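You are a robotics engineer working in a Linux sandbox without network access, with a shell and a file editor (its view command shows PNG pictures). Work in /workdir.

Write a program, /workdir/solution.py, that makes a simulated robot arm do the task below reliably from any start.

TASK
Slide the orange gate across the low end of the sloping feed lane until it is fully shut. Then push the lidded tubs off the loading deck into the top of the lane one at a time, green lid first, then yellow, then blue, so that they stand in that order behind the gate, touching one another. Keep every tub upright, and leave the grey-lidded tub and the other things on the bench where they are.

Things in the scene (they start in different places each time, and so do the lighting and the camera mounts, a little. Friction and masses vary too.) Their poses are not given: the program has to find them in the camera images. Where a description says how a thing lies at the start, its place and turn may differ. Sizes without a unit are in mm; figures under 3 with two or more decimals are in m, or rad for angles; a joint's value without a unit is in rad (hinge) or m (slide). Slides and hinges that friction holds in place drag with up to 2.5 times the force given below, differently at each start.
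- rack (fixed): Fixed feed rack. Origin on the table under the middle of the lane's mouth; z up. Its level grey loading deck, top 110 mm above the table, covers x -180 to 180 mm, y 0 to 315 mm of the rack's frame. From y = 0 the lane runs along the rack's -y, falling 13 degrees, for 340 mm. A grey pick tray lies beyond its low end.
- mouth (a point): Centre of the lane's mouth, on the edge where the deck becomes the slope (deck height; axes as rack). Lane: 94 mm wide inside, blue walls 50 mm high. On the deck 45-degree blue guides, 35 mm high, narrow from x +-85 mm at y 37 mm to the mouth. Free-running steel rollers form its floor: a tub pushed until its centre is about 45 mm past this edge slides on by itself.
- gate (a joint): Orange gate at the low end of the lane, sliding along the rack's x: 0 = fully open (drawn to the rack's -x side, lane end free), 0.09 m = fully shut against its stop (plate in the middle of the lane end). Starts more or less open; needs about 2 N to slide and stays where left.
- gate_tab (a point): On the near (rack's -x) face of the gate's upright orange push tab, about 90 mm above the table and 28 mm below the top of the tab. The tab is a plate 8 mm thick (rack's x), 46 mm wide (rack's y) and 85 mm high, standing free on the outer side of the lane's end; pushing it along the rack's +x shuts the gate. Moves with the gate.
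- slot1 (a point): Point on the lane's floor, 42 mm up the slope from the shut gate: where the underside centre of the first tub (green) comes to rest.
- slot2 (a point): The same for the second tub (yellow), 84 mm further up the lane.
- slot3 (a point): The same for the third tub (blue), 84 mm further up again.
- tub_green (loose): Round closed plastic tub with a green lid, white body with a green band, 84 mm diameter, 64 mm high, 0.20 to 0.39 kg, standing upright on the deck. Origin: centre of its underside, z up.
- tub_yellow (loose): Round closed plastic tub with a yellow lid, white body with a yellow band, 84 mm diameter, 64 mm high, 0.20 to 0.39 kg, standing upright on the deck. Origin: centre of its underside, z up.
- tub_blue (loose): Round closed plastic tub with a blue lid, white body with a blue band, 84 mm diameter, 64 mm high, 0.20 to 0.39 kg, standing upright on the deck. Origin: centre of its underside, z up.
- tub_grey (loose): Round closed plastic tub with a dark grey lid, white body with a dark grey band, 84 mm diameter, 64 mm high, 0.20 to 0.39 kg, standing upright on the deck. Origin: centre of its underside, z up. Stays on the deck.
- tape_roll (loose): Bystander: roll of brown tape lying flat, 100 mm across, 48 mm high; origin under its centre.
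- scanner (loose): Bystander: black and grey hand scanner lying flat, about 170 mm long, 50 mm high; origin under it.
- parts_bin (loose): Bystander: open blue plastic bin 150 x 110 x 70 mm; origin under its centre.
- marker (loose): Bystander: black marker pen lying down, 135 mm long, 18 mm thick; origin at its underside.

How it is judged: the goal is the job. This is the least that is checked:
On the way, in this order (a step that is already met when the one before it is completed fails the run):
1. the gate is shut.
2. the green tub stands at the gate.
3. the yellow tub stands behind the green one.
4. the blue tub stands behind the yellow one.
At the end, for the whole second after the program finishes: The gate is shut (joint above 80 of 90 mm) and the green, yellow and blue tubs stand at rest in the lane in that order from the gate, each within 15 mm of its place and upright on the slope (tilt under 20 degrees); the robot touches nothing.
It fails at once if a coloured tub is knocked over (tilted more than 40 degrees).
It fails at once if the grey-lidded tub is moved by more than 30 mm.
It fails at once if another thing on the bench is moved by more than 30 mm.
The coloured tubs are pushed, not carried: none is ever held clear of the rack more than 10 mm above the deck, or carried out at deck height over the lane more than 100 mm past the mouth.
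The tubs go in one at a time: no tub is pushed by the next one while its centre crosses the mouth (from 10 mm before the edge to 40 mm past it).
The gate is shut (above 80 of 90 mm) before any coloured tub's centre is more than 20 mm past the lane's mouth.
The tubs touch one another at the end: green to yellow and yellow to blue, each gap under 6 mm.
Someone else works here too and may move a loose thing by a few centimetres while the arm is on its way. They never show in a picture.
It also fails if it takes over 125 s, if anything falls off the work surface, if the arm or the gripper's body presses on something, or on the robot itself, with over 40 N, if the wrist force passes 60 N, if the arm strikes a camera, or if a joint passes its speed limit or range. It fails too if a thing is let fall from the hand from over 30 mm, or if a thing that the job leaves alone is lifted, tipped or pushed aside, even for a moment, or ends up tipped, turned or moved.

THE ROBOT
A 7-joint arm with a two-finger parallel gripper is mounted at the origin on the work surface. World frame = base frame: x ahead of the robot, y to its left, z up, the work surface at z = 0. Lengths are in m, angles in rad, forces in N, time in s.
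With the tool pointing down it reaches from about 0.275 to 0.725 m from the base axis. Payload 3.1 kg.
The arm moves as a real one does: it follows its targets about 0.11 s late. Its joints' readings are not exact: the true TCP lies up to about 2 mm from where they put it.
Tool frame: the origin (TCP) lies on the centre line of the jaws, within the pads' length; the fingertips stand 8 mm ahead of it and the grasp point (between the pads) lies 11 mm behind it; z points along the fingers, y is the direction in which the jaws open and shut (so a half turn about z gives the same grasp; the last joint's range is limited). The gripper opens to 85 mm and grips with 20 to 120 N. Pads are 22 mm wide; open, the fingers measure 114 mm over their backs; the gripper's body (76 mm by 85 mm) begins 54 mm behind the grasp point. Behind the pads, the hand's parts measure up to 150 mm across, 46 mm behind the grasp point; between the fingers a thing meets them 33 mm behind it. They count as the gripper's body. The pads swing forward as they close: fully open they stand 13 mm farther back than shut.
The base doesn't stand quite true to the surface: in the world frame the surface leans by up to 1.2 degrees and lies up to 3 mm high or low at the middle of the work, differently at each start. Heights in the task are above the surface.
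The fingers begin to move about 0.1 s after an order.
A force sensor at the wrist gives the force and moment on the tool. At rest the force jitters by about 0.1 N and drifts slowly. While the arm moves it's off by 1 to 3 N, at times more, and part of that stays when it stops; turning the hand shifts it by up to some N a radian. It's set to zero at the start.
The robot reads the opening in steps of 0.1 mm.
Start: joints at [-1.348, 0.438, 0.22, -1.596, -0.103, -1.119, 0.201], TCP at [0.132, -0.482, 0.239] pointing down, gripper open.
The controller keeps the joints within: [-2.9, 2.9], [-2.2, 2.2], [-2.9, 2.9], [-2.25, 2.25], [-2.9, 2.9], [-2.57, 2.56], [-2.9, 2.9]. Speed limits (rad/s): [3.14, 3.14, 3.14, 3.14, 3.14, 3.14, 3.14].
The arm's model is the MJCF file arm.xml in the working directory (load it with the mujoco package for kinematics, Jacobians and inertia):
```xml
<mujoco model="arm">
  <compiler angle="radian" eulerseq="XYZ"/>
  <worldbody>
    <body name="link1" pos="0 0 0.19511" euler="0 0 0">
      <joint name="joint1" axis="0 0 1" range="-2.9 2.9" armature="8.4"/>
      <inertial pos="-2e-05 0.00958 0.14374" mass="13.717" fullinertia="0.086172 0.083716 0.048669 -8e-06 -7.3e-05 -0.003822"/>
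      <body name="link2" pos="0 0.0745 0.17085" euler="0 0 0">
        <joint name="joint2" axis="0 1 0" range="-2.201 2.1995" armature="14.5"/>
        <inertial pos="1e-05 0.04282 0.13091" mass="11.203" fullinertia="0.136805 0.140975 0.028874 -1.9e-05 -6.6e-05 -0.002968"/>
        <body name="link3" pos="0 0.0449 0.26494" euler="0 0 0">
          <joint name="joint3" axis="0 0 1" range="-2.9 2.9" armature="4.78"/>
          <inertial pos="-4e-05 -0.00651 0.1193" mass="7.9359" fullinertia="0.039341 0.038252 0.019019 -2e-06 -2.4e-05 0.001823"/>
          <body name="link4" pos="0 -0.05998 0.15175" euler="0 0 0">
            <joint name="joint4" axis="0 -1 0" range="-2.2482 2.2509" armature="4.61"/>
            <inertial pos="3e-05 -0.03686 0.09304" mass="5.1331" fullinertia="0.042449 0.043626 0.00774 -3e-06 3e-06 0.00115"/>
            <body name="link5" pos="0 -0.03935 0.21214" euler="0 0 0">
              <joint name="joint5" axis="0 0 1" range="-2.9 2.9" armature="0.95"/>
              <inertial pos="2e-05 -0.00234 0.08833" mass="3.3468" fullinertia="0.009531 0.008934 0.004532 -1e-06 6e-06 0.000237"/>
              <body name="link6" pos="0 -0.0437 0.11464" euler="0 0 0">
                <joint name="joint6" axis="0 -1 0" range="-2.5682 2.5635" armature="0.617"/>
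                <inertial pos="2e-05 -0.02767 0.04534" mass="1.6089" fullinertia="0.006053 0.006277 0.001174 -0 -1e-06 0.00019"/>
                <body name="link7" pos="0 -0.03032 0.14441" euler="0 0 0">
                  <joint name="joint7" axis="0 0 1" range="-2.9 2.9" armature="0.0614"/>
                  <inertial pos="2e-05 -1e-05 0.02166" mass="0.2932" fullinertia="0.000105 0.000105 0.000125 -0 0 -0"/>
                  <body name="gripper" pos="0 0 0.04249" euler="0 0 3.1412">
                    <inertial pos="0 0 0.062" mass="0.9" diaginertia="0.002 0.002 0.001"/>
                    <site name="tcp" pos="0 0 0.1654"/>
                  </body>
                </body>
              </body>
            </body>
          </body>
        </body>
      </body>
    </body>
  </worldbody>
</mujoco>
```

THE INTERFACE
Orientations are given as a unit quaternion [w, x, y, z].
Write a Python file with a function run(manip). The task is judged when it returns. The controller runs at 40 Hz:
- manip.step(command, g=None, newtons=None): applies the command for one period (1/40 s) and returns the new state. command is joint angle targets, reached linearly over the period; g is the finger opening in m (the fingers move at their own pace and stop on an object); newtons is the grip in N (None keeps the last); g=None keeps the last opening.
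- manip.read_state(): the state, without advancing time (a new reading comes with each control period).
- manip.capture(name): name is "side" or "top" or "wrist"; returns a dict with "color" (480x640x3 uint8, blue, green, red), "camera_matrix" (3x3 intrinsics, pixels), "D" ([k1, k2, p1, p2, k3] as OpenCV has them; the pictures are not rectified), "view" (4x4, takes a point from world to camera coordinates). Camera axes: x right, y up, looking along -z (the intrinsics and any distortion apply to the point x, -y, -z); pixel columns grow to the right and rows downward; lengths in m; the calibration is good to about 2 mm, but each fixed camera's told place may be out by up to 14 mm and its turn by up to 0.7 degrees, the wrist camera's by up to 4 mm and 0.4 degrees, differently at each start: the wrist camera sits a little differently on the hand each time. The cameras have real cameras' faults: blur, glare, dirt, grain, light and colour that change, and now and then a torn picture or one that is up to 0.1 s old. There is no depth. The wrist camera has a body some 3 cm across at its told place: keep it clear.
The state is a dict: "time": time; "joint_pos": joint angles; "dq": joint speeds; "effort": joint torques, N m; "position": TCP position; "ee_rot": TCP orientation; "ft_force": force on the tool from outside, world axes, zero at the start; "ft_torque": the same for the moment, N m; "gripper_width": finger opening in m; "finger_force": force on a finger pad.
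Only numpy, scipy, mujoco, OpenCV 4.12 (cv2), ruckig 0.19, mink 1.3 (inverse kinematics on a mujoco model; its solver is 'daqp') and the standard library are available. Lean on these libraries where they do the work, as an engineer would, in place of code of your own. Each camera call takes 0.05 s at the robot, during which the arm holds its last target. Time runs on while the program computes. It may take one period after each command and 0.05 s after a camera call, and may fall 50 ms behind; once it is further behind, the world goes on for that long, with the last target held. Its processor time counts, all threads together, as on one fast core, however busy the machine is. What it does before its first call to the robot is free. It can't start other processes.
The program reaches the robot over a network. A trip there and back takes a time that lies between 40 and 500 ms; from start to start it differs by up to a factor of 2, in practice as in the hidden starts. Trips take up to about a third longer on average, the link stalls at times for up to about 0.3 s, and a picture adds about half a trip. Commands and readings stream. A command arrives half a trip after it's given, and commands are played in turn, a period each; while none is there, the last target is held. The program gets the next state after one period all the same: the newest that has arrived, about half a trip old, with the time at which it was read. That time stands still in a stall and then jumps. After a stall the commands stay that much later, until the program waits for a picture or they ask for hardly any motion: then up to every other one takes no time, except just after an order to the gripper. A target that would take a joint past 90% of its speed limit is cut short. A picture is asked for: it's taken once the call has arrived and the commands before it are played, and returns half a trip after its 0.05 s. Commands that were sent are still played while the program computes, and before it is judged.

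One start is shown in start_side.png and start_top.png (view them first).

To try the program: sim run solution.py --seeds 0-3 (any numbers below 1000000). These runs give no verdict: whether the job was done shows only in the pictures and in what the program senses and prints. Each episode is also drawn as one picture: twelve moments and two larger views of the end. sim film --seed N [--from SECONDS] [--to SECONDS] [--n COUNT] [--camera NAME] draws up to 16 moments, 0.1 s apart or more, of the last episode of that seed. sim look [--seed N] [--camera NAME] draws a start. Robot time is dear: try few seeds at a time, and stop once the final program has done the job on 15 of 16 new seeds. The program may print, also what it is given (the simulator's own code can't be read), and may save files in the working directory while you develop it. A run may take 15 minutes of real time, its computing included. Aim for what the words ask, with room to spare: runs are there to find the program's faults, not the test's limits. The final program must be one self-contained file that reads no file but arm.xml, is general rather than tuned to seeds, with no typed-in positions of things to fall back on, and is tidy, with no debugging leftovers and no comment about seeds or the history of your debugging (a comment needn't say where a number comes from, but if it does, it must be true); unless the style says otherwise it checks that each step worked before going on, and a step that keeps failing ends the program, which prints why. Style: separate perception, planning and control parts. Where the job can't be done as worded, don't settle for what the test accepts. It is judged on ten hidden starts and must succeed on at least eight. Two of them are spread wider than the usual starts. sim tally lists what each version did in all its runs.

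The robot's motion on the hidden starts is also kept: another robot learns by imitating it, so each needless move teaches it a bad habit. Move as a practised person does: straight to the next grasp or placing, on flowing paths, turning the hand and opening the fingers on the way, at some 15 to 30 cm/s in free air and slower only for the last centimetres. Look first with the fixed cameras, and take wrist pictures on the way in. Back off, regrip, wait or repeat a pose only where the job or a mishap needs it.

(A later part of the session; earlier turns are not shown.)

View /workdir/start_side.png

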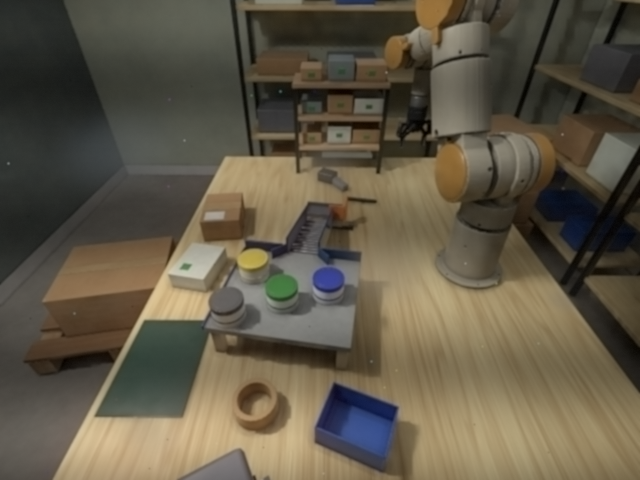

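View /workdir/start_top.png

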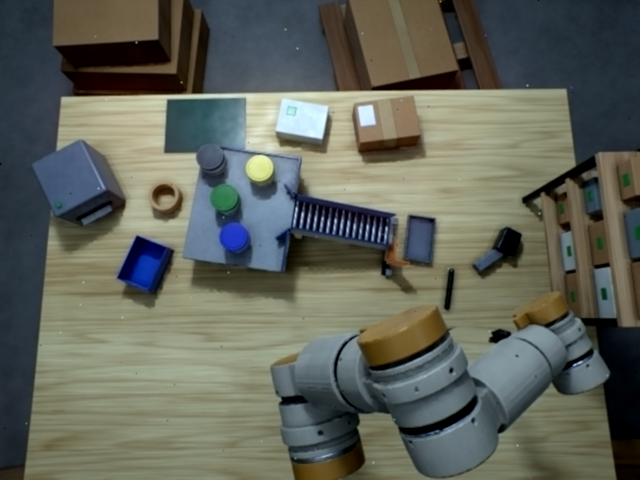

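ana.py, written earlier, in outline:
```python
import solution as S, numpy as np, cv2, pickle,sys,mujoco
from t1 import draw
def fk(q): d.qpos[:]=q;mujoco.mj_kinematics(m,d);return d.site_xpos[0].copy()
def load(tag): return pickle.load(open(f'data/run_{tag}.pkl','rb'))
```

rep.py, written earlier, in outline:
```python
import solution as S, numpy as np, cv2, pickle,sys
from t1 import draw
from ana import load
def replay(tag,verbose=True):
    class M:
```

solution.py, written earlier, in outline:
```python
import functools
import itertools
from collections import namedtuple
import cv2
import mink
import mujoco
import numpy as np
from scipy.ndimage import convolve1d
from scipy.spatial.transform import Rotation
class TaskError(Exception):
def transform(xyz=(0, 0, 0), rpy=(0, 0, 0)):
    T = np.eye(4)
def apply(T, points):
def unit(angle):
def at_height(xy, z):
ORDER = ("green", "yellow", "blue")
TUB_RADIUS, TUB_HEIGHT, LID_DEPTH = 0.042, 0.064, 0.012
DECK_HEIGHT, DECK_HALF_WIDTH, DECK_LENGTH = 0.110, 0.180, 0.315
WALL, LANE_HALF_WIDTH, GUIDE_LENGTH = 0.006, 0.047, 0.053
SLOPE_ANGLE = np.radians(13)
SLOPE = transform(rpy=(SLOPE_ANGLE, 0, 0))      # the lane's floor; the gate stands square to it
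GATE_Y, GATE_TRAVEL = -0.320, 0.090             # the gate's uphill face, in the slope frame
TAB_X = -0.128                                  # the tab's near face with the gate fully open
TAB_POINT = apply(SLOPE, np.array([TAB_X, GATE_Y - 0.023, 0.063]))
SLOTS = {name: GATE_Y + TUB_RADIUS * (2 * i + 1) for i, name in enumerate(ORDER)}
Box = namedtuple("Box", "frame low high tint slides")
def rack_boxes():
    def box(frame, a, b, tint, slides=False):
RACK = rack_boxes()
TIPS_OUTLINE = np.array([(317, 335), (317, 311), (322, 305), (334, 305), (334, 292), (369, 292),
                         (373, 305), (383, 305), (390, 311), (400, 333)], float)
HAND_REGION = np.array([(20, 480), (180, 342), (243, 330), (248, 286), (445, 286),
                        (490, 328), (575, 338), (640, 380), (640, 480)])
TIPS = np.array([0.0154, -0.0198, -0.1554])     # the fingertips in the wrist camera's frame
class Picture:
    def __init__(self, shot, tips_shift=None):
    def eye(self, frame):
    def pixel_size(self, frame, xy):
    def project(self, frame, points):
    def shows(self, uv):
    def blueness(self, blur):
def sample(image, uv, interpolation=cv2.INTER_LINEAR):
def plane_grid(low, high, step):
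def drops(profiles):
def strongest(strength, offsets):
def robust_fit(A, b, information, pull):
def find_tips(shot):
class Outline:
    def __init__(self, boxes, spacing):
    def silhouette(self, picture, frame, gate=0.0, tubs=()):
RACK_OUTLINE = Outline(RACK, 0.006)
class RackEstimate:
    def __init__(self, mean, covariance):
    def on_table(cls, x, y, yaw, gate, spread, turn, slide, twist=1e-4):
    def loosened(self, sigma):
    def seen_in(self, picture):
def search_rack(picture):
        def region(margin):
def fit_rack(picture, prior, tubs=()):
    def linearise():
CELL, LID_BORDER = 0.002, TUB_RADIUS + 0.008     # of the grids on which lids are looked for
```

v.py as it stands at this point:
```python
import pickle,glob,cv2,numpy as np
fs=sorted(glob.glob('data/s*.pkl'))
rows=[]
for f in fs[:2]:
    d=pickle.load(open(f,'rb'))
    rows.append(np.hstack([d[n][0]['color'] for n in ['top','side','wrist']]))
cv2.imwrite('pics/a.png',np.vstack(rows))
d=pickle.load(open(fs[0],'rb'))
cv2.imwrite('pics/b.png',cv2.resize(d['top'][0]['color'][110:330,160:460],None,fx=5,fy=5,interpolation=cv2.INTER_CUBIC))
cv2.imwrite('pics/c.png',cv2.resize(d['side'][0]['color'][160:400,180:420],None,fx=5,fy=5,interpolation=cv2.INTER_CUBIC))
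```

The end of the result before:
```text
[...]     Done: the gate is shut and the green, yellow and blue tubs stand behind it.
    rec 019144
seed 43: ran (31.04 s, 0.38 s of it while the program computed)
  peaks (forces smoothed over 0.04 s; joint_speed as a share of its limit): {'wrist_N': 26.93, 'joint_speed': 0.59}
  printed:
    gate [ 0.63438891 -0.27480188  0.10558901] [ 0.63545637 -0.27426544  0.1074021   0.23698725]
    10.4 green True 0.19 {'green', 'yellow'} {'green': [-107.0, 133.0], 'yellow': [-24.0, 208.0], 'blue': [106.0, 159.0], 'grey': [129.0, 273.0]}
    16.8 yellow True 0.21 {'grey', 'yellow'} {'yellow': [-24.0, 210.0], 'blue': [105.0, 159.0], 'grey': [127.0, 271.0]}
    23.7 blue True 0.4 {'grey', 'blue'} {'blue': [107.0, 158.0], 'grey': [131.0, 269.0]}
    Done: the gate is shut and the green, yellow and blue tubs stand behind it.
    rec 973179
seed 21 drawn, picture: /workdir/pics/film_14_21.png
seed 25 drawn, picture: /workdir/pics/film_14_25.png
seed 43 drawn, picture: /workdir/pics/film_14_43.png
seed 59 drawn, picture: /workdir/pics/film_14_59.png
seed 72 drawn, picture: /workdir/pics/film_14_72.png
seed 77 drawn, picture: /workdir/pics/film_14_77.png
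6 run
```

```bash
cd /workdir; export OMP_NUM_THREADS=1; python rep.py 023230 019144 956144| sed 's/array//g' | cut -c1-210; python - <<'E'
from ana import *
tags='956144 103691 144155 023230 019144 973179'.split()
cv2.imwrite('pics/b.png',np.vstack([plot(load(t)[0]) for t in tags]))
E
sim film --seed 43 --from 24 --to 29 --n 12 --camera side; sim tally | tail -3
```

View /workdir/pics/a.png

View /workdir/pics/b.png

```text
023230 [600.5  14.4 109.2   5.8  -4.7  99.9  26.4  -0. ] {'gree': ([100.4, 154.1]), 'yell': ([ 12.2, 253.6]), 'blue': ([-43.2, 104.2]), 'grey': ([127.9, 278.1])}
  wrist [2.5 0. ] 0.86 0.77 [596.9   5.1 111.8  -1.2   1.9  98.9  22.5  -4.6] {}
  top [] {'gree': ([100.4, 154.1]), 'yell': ([ 11., 252.]), 'blue': ([-43.2, 104.2]), 'grey': ([127.9, 278.1])}
  wrist 0.78 [588.4   6.9 109.7   2.3   9.6 112.4  22.6 -19.2] {'yell': ([  5.7, 249.2]), 'gree': ([ 95.4, 150.9]), 'blue': ([-47.9, 101.9])}
  top [] {'gree': ([102.3, 155.7]), 'yell': ([  5.7, 249.2]), 'blue': ([-76.6, 109.2]), 'grey': ([127.9, 278.1])}
  wrist 0.69 [589.8   6.9 108.9   2.7   8.8 112.1  22.5 -17.9] {'yell': ([  8.4, 251.3]), 'gree': ([ 97.6, 152.5]), 'blue': ([-76.9, 107.8])}
  top [('g', ([11.7, -0.6]), '0.91/47')] {'yell': ([ 11.3, 255.2]), 'blue': ([-75.6, 108.2]), 'grey': ([127.9, 278.1])}
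  wrist 0.89 [589.    7.5 109.    2.8  10.1 112.4  22.5 -17.5] {'grey': ([118.9, 272.7]), 'yell': ([  8. , 251.2])}
  top [('g', ([12. , -1.3]), '0.90/49'), ('y', ([ 6.6, -2. ]), '0.71/50')] {'blue': ([-75.6, 108.2]), 'grey': ([118.9, 272.7])}
  wrist 0.74 [587.8   6.6 110.1   2.7   9.6 112.3  22.5 -16.5] {'blue': ([-78. , 107.2])}
  top [('g', ([10.2, -5.2]), '0.89/44'), ('y', ([ 5.2, -2.4]), '0.72/57'), ('b', ([ 6. , -0.4]), '0.85/46')] {'grey': ([118.9, 272.7])}
019144 [565.9 -84.5 109.9   1.3  -2.2  -9.6  18.1  -0. ] {'gree': ([  7.2, 220.6]), 'yell': ([ 96.8, 148.1]), 'blue': ([-74.7, 136. ]), 'grey': ([124.8, 268.4])}
  wrist [-5.   7.5] 0.64 0.81 [588.8 -78.7 110.1  -1.    2.5  -8.9   7.6 -15.2] {}
  top [] {'gree': ([  7.2, 220.6]), 'yell': ([ 96.9, 147.9]), 'blue': ([-74. , 136.2]), 'grey': ([124.8, 268.4])}
  wrist 0.8 [587.9 -78.8 109.5  -1.8   2.5  -7.8   7.7 -17.9] {'gree': ([  4.5, 219.3]), 'blue': ([-79.3, 134. ])}
  top [] {'gree': ([  8.6, 221.2]), 'yell': ([ 96.5, 148.1]), 'blue': ([-86.3, 135.2]), 'grey': ([124.8, 268.4])}
  wrist 0.91 [583.5 -76.4 108.1   1.5   7.   -4.    7.3 -17.8] {'grey': ([126.7, 267.7]), 'gree': ([  6.6, 219.6]), 'blue': ([-87.6, 134.2])}
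  top [('g', ([9. , 4.9]), '0.76/39')] {'yell': ([ 96.3, 149.2]), 'blue': ([-84.8, 137.4]), 'grey': ([126.7, 267.7])}
  wrist 0.74 [586.6 -77.2 107.    0.4   9.5  -3.1   7.2 -16.2] {'grey': ([130.6, 264.9]), 'yell': ([ 96.7, 144.3])}
  top [('g', ([7.2, 7.7]), '0.74/38'), ('y', ([11.2,  4.1]), '0.64/55')] {'blue': ([-83.4, 131.9]), 'grey': ([130.6, 264.9])}
  wrist 0.87 [582.8 -77.7 108.    0.7  10.7  -2.7   7.2 -15.8] {'blue': ([-89.3, 134.2])}
  top [('g', ([8.8, 6.1]), '0.73/43'), ('y', ([9. , 5.2]), '0.73/51'), ('b', ([3.4, 4.2]), '0.71/45')] {'grey': ([130.6, 264.9])}
956144 [ 505.5  -41.3  110.     2.4   -0.5 -144.7   41.2   -0. ] {'gree': ([-92.6, 126.5]), 'yell': ([-34.8, 235.9]), 'blue': ([ 95.2, 158.6]), 'grey': ([127.9, 272.3])}
  wrist [-0.5 -2. ] 0.79 0.75 [ 514.1  -24.7  112.9   -4.5   -1.7 -146.6   30.   -11.1] {}
  top [('y', ([  -4.2, -128.2]), '0.46/33')] {'gree': ([-88.7, 123.5]), 'blue': ([ 94.1, 159.2]), 'grey': ([127.9, 272.3])}
  wrist 0.78 [ 507.8  -25.4  110.3   -9.8   -4.2 -136.8   30.   -21.1] {'gree': ([-93.6, 123.6])}
  top [('g', ([4.8, 2.9]), '0.90/48')] {'blue': ([ 95.5, 158.4]), 'grey': ([127.9, 272.3])}
  wrist 0.95 [ 508.4  -24.6  110.5  -10.6   -4.5 -136.9   30.   -20.9] {'grey': ([120.8, 268.4])}
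  top [('g', ([ 6.1, -0.2]), '0.88/42'), ('y', ([0.6, 2.8]), '0.79/49')] {'blue': ([ 96.2, 158.5]), 'grey': ([120.8, 268.4])}
  wrist 0.75 [ 509.8  -25.1  109.8   -8.7   -2.1 -136.4   29.9  -19.6] {'grey': ([123.6, 266.6]), 'blue': ([ 94. , 153.2])}
  top [('g', ([ 6.1, -0.3]), '0.90/44'), ('y', ([2.5, 2. ]), '0.79/55'), ('b', ([8. , 4.3]), '0.89/41')] {'grey': ([123.6, 266.6])}
picture: /workdir/pics/part_0_43.png
version 4, dev.py: 4 runs, on seeds 5,17-18,53; peak wrist force 35 N, highest fall 0 mm, largest shift of a thing to be left alone 0 mm
version 5, dev.py: 6 runs, on seeds 21,25,43,59,72,77; peak wrist force 27 N, highest fall 1 mm, largest shift of a thing to be left alone 0 mm
The program as it stands hasn't run.
```

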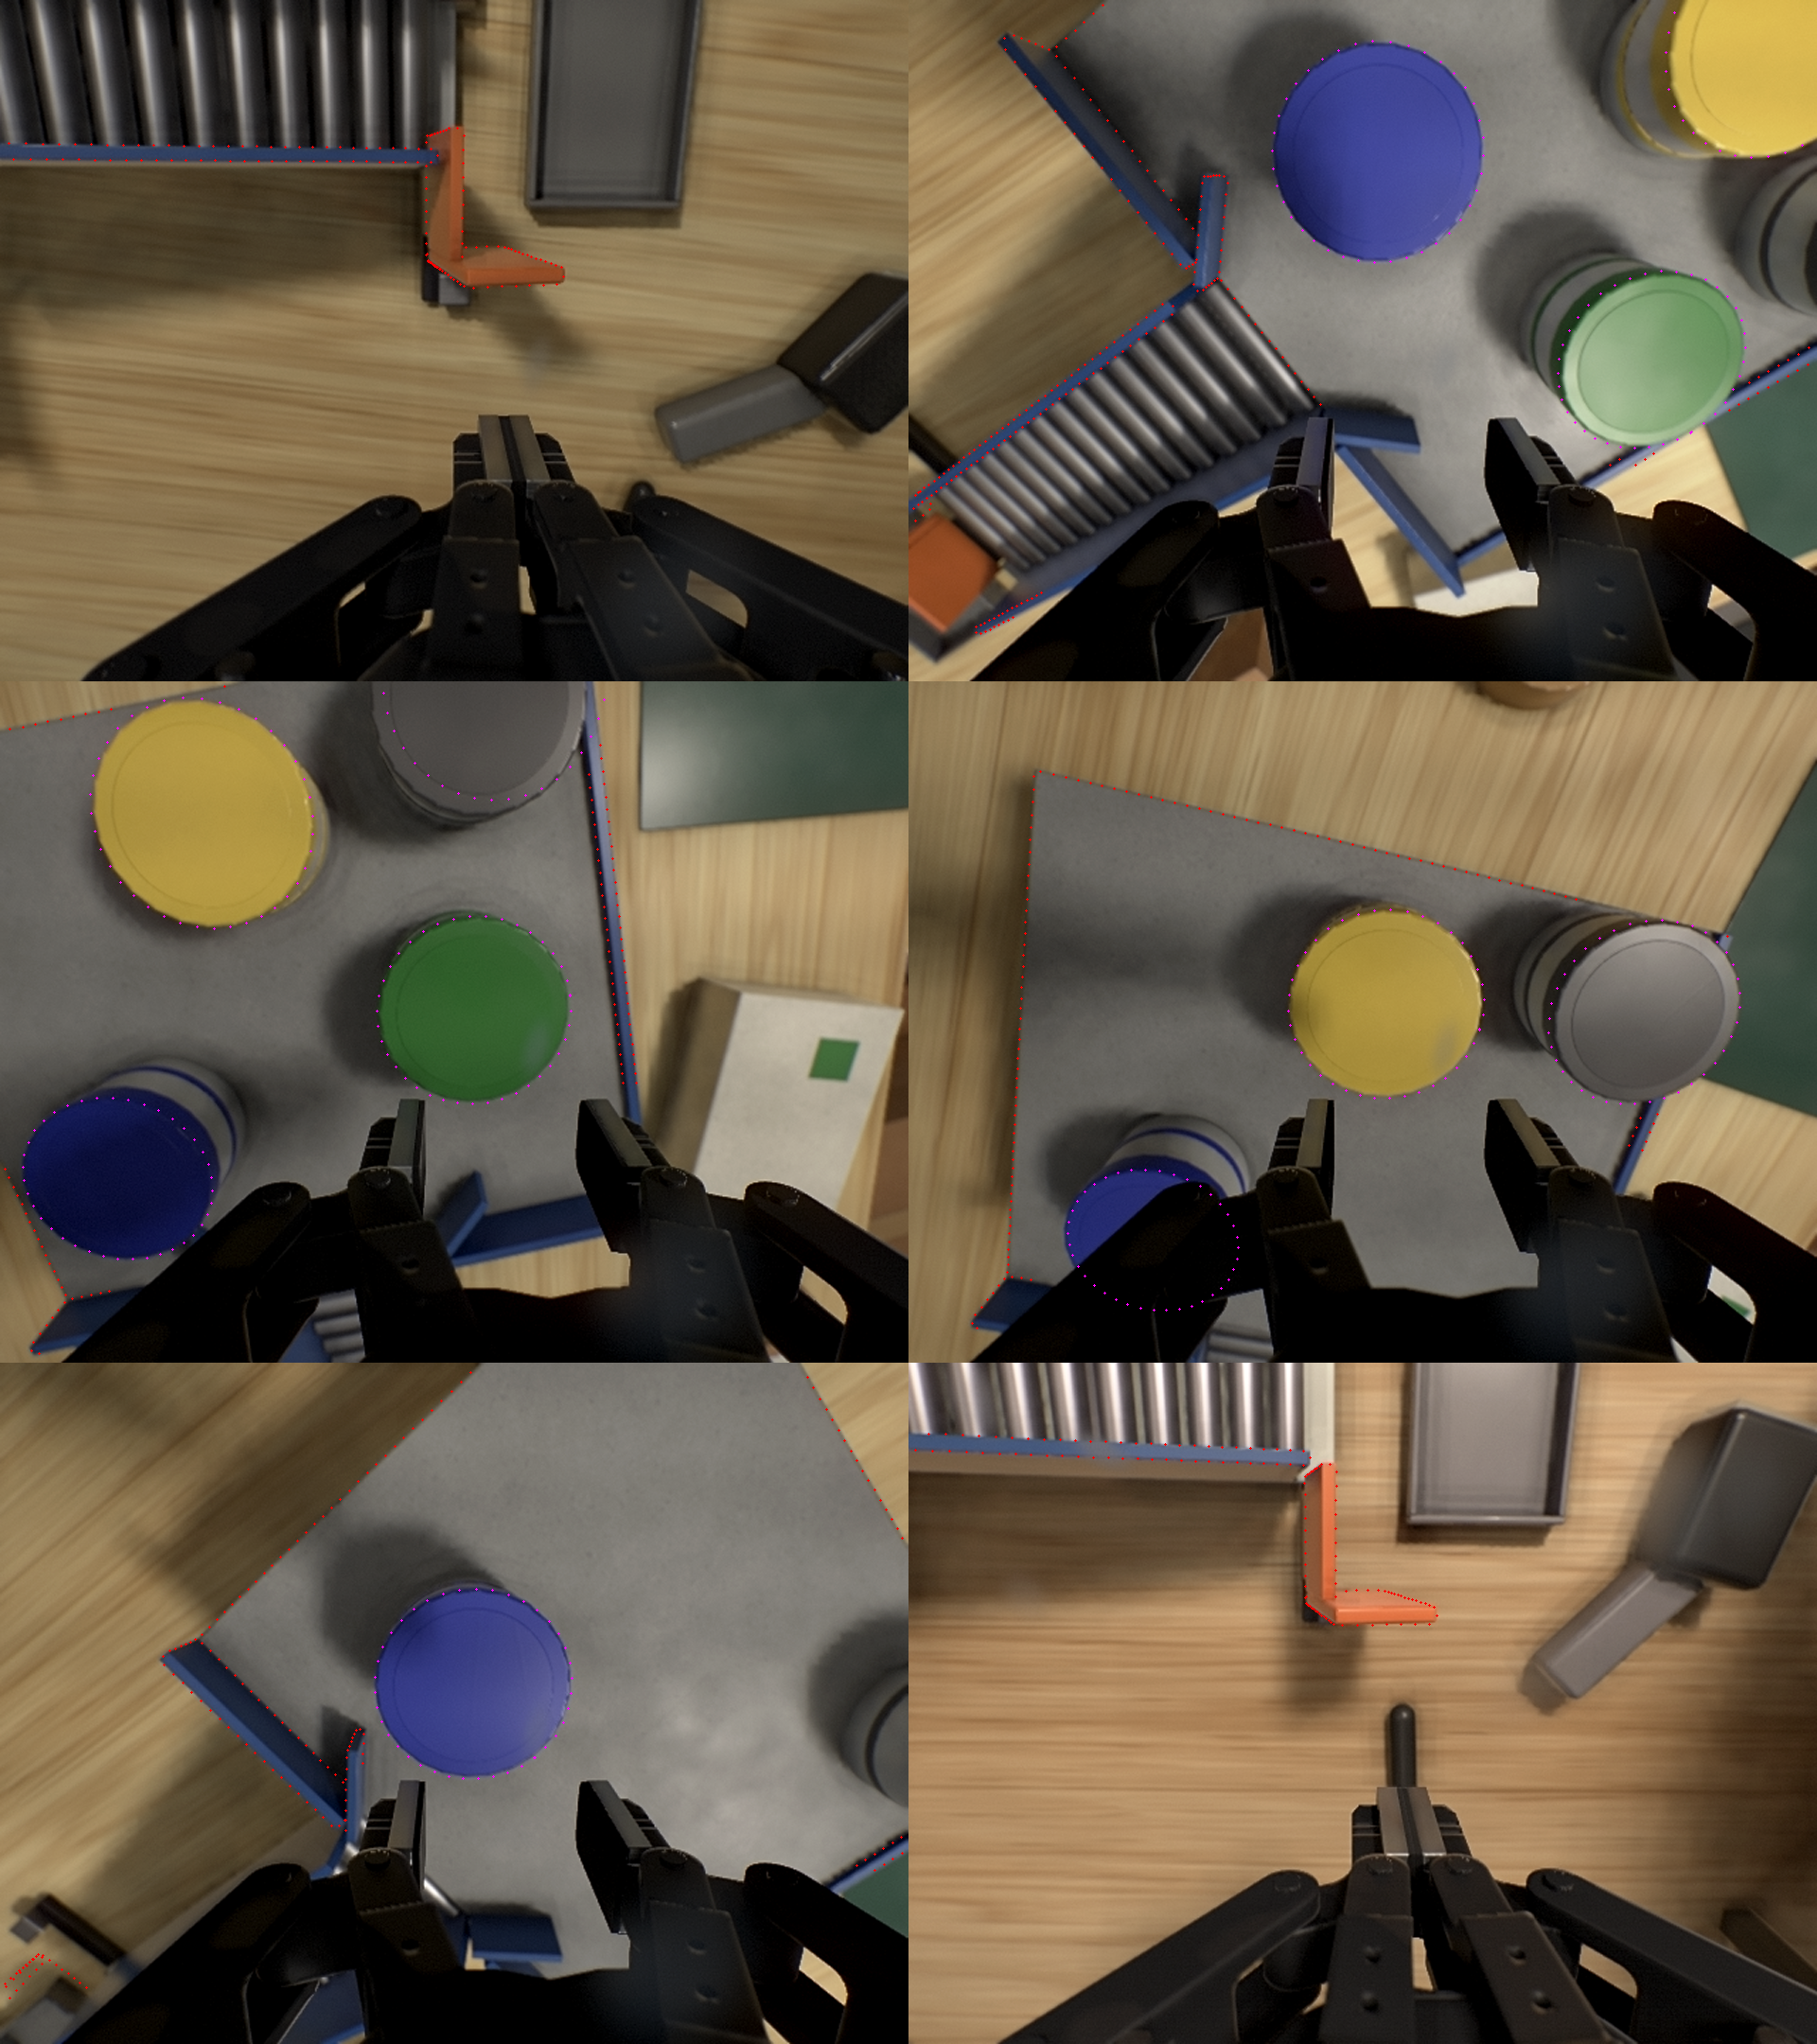

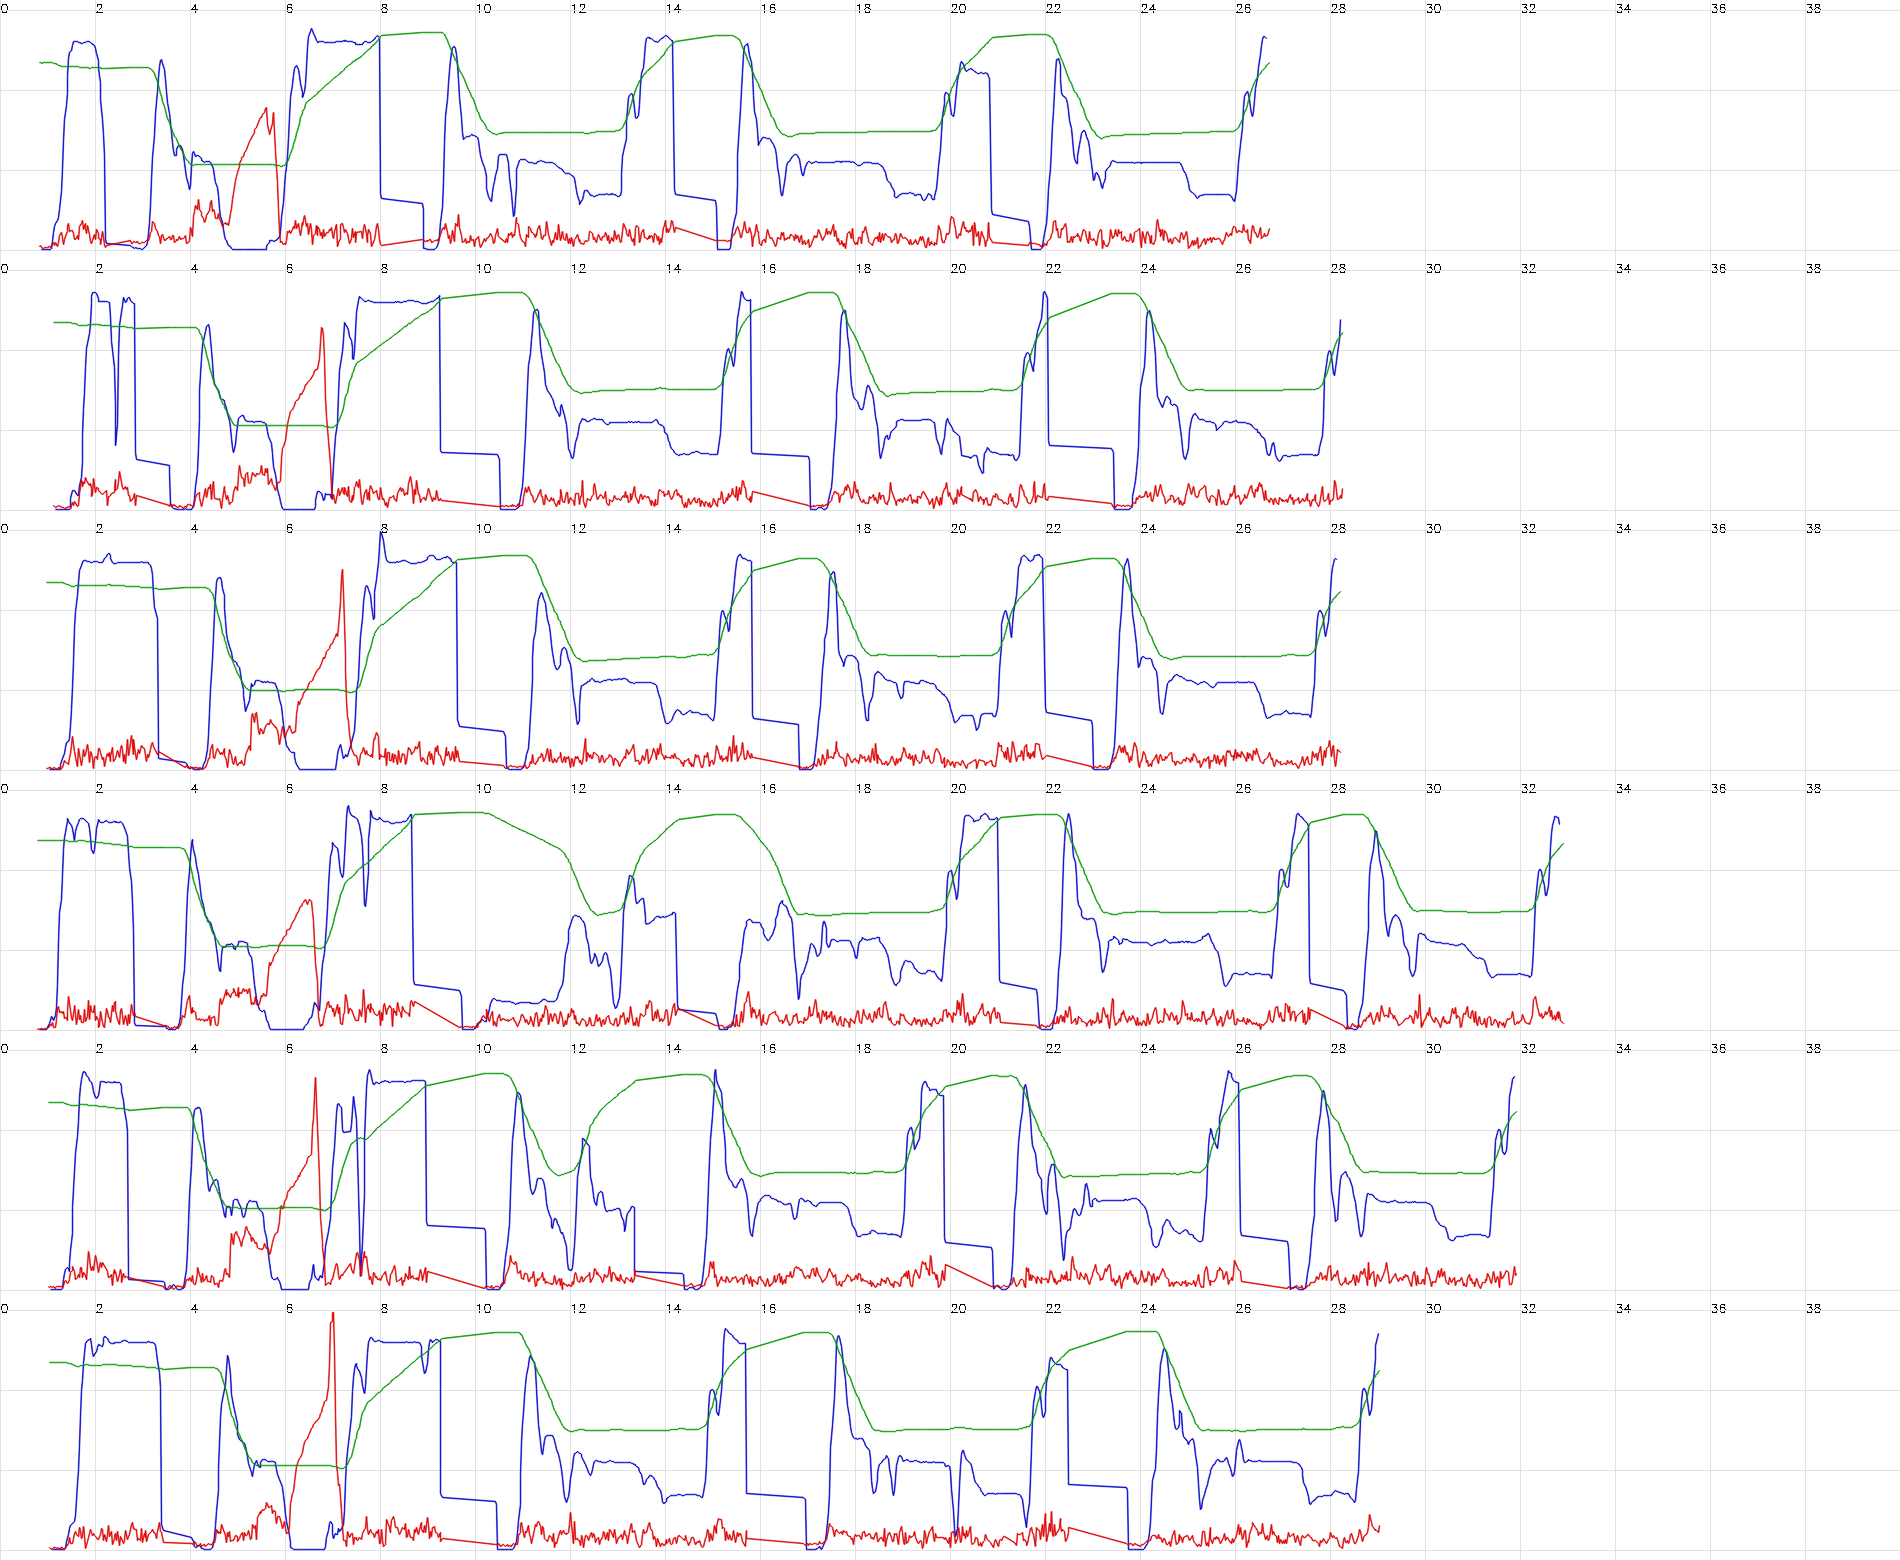

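```bash
cd /workdir; export OMP_NUM_THREADS=1; cat > t7.py <<'E'
import solution as S, numpy as np, cv2, sys, io, contextlib
import rep
orig=S.find_lid
def f(pic,frame,name,low,high,taken=(),second_view=None):
    c=orig(pic,frame,name,low,high,taken,second_view)
    if name=='grey' and pic.usable.mean()<.9:
        v,g=f.votes;out.append('   %s coarse %s votes %.2f on %d of %d -> %s'%(tag,(g[np.unravel_index(v.argmax(),v.shape)]*1e3).round(),*f.info[:3],None if c is None else (c*1e3).round()))
    return c
S.find_lid=f
for tag in sys.argv[1:]:
    out=[]
    with contextlib.redirect_stdout(io.StringIO()):rep.replay(tag)
    print('\n'.join(out))
E
python t7.py 956144 103691 144155 023230 019144 973179
```

View /workdir/pics/part_0_43.png

```text
   956144 coarse [108. 266.] votes 0.33 on 12 of 19 -> None
   956144 coarse [118. 268.] votes 0.53 on 43 of 48 -> [121. 268.]
   956144 coarse [123. 268.] votes 0.73 on 55 of 72 -> [124. 267.]
   103691 coarse [126. 272.] votes 0.61 on 57 of 63 -> [123. 271.]
   103691 coarse [125. 273.] votes 0.60 on 43 of 54 -> [126. 270.]
   103691 coarse [ 82. 260.] votes 0.33 on 10 of 23 -> None
   144155 coarse [128. 266.] votes 0.55 on 61 of 69 -> [130. 267.]
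   144155 coarse [102. 259.] votes 0.37 on 18 of 22 -> None
   144155 coarse [130. 267.] votes 0.68 on 58 of 72 -> [128. 266.]
   023230 coarse [ 92. 250.] votes 0.37 on 14 of 25 -> None
   023230 coarse [ 94. 264.] votes 0.48 on 19 of 43 -> None
   023230 coarse [122. 272.] votes 0.69 on 61 of 72 -> [119. 273.]
   023230 coarse [ 67. 251.] votes 0.46 on 13 of 31 -> None
   019144 coarse [ 95. 258.] votes 0.24 on 13 of 21 -> None
   019144 coarse [127. 266.] votes 0.51 on 55 of 72 -> [127. 268.]
   019144 coarse [129. 266.] votes 0.62 on 55 of 72 -> [131. 265.]
   019144 coarse [ 77. 253.] votes 0.34 on 14 of 32 -> None
   973179 coarse [ 91. 265.] votes 0.25 on 4 of 18 -> None
   973179 coarse [127. 271.] votes 0.60 on 38 of 42 -> [127. 271.]
   973179 coarse [129. 271.] votes 0.60 on 52 of 72 -> [131. 269.]
```

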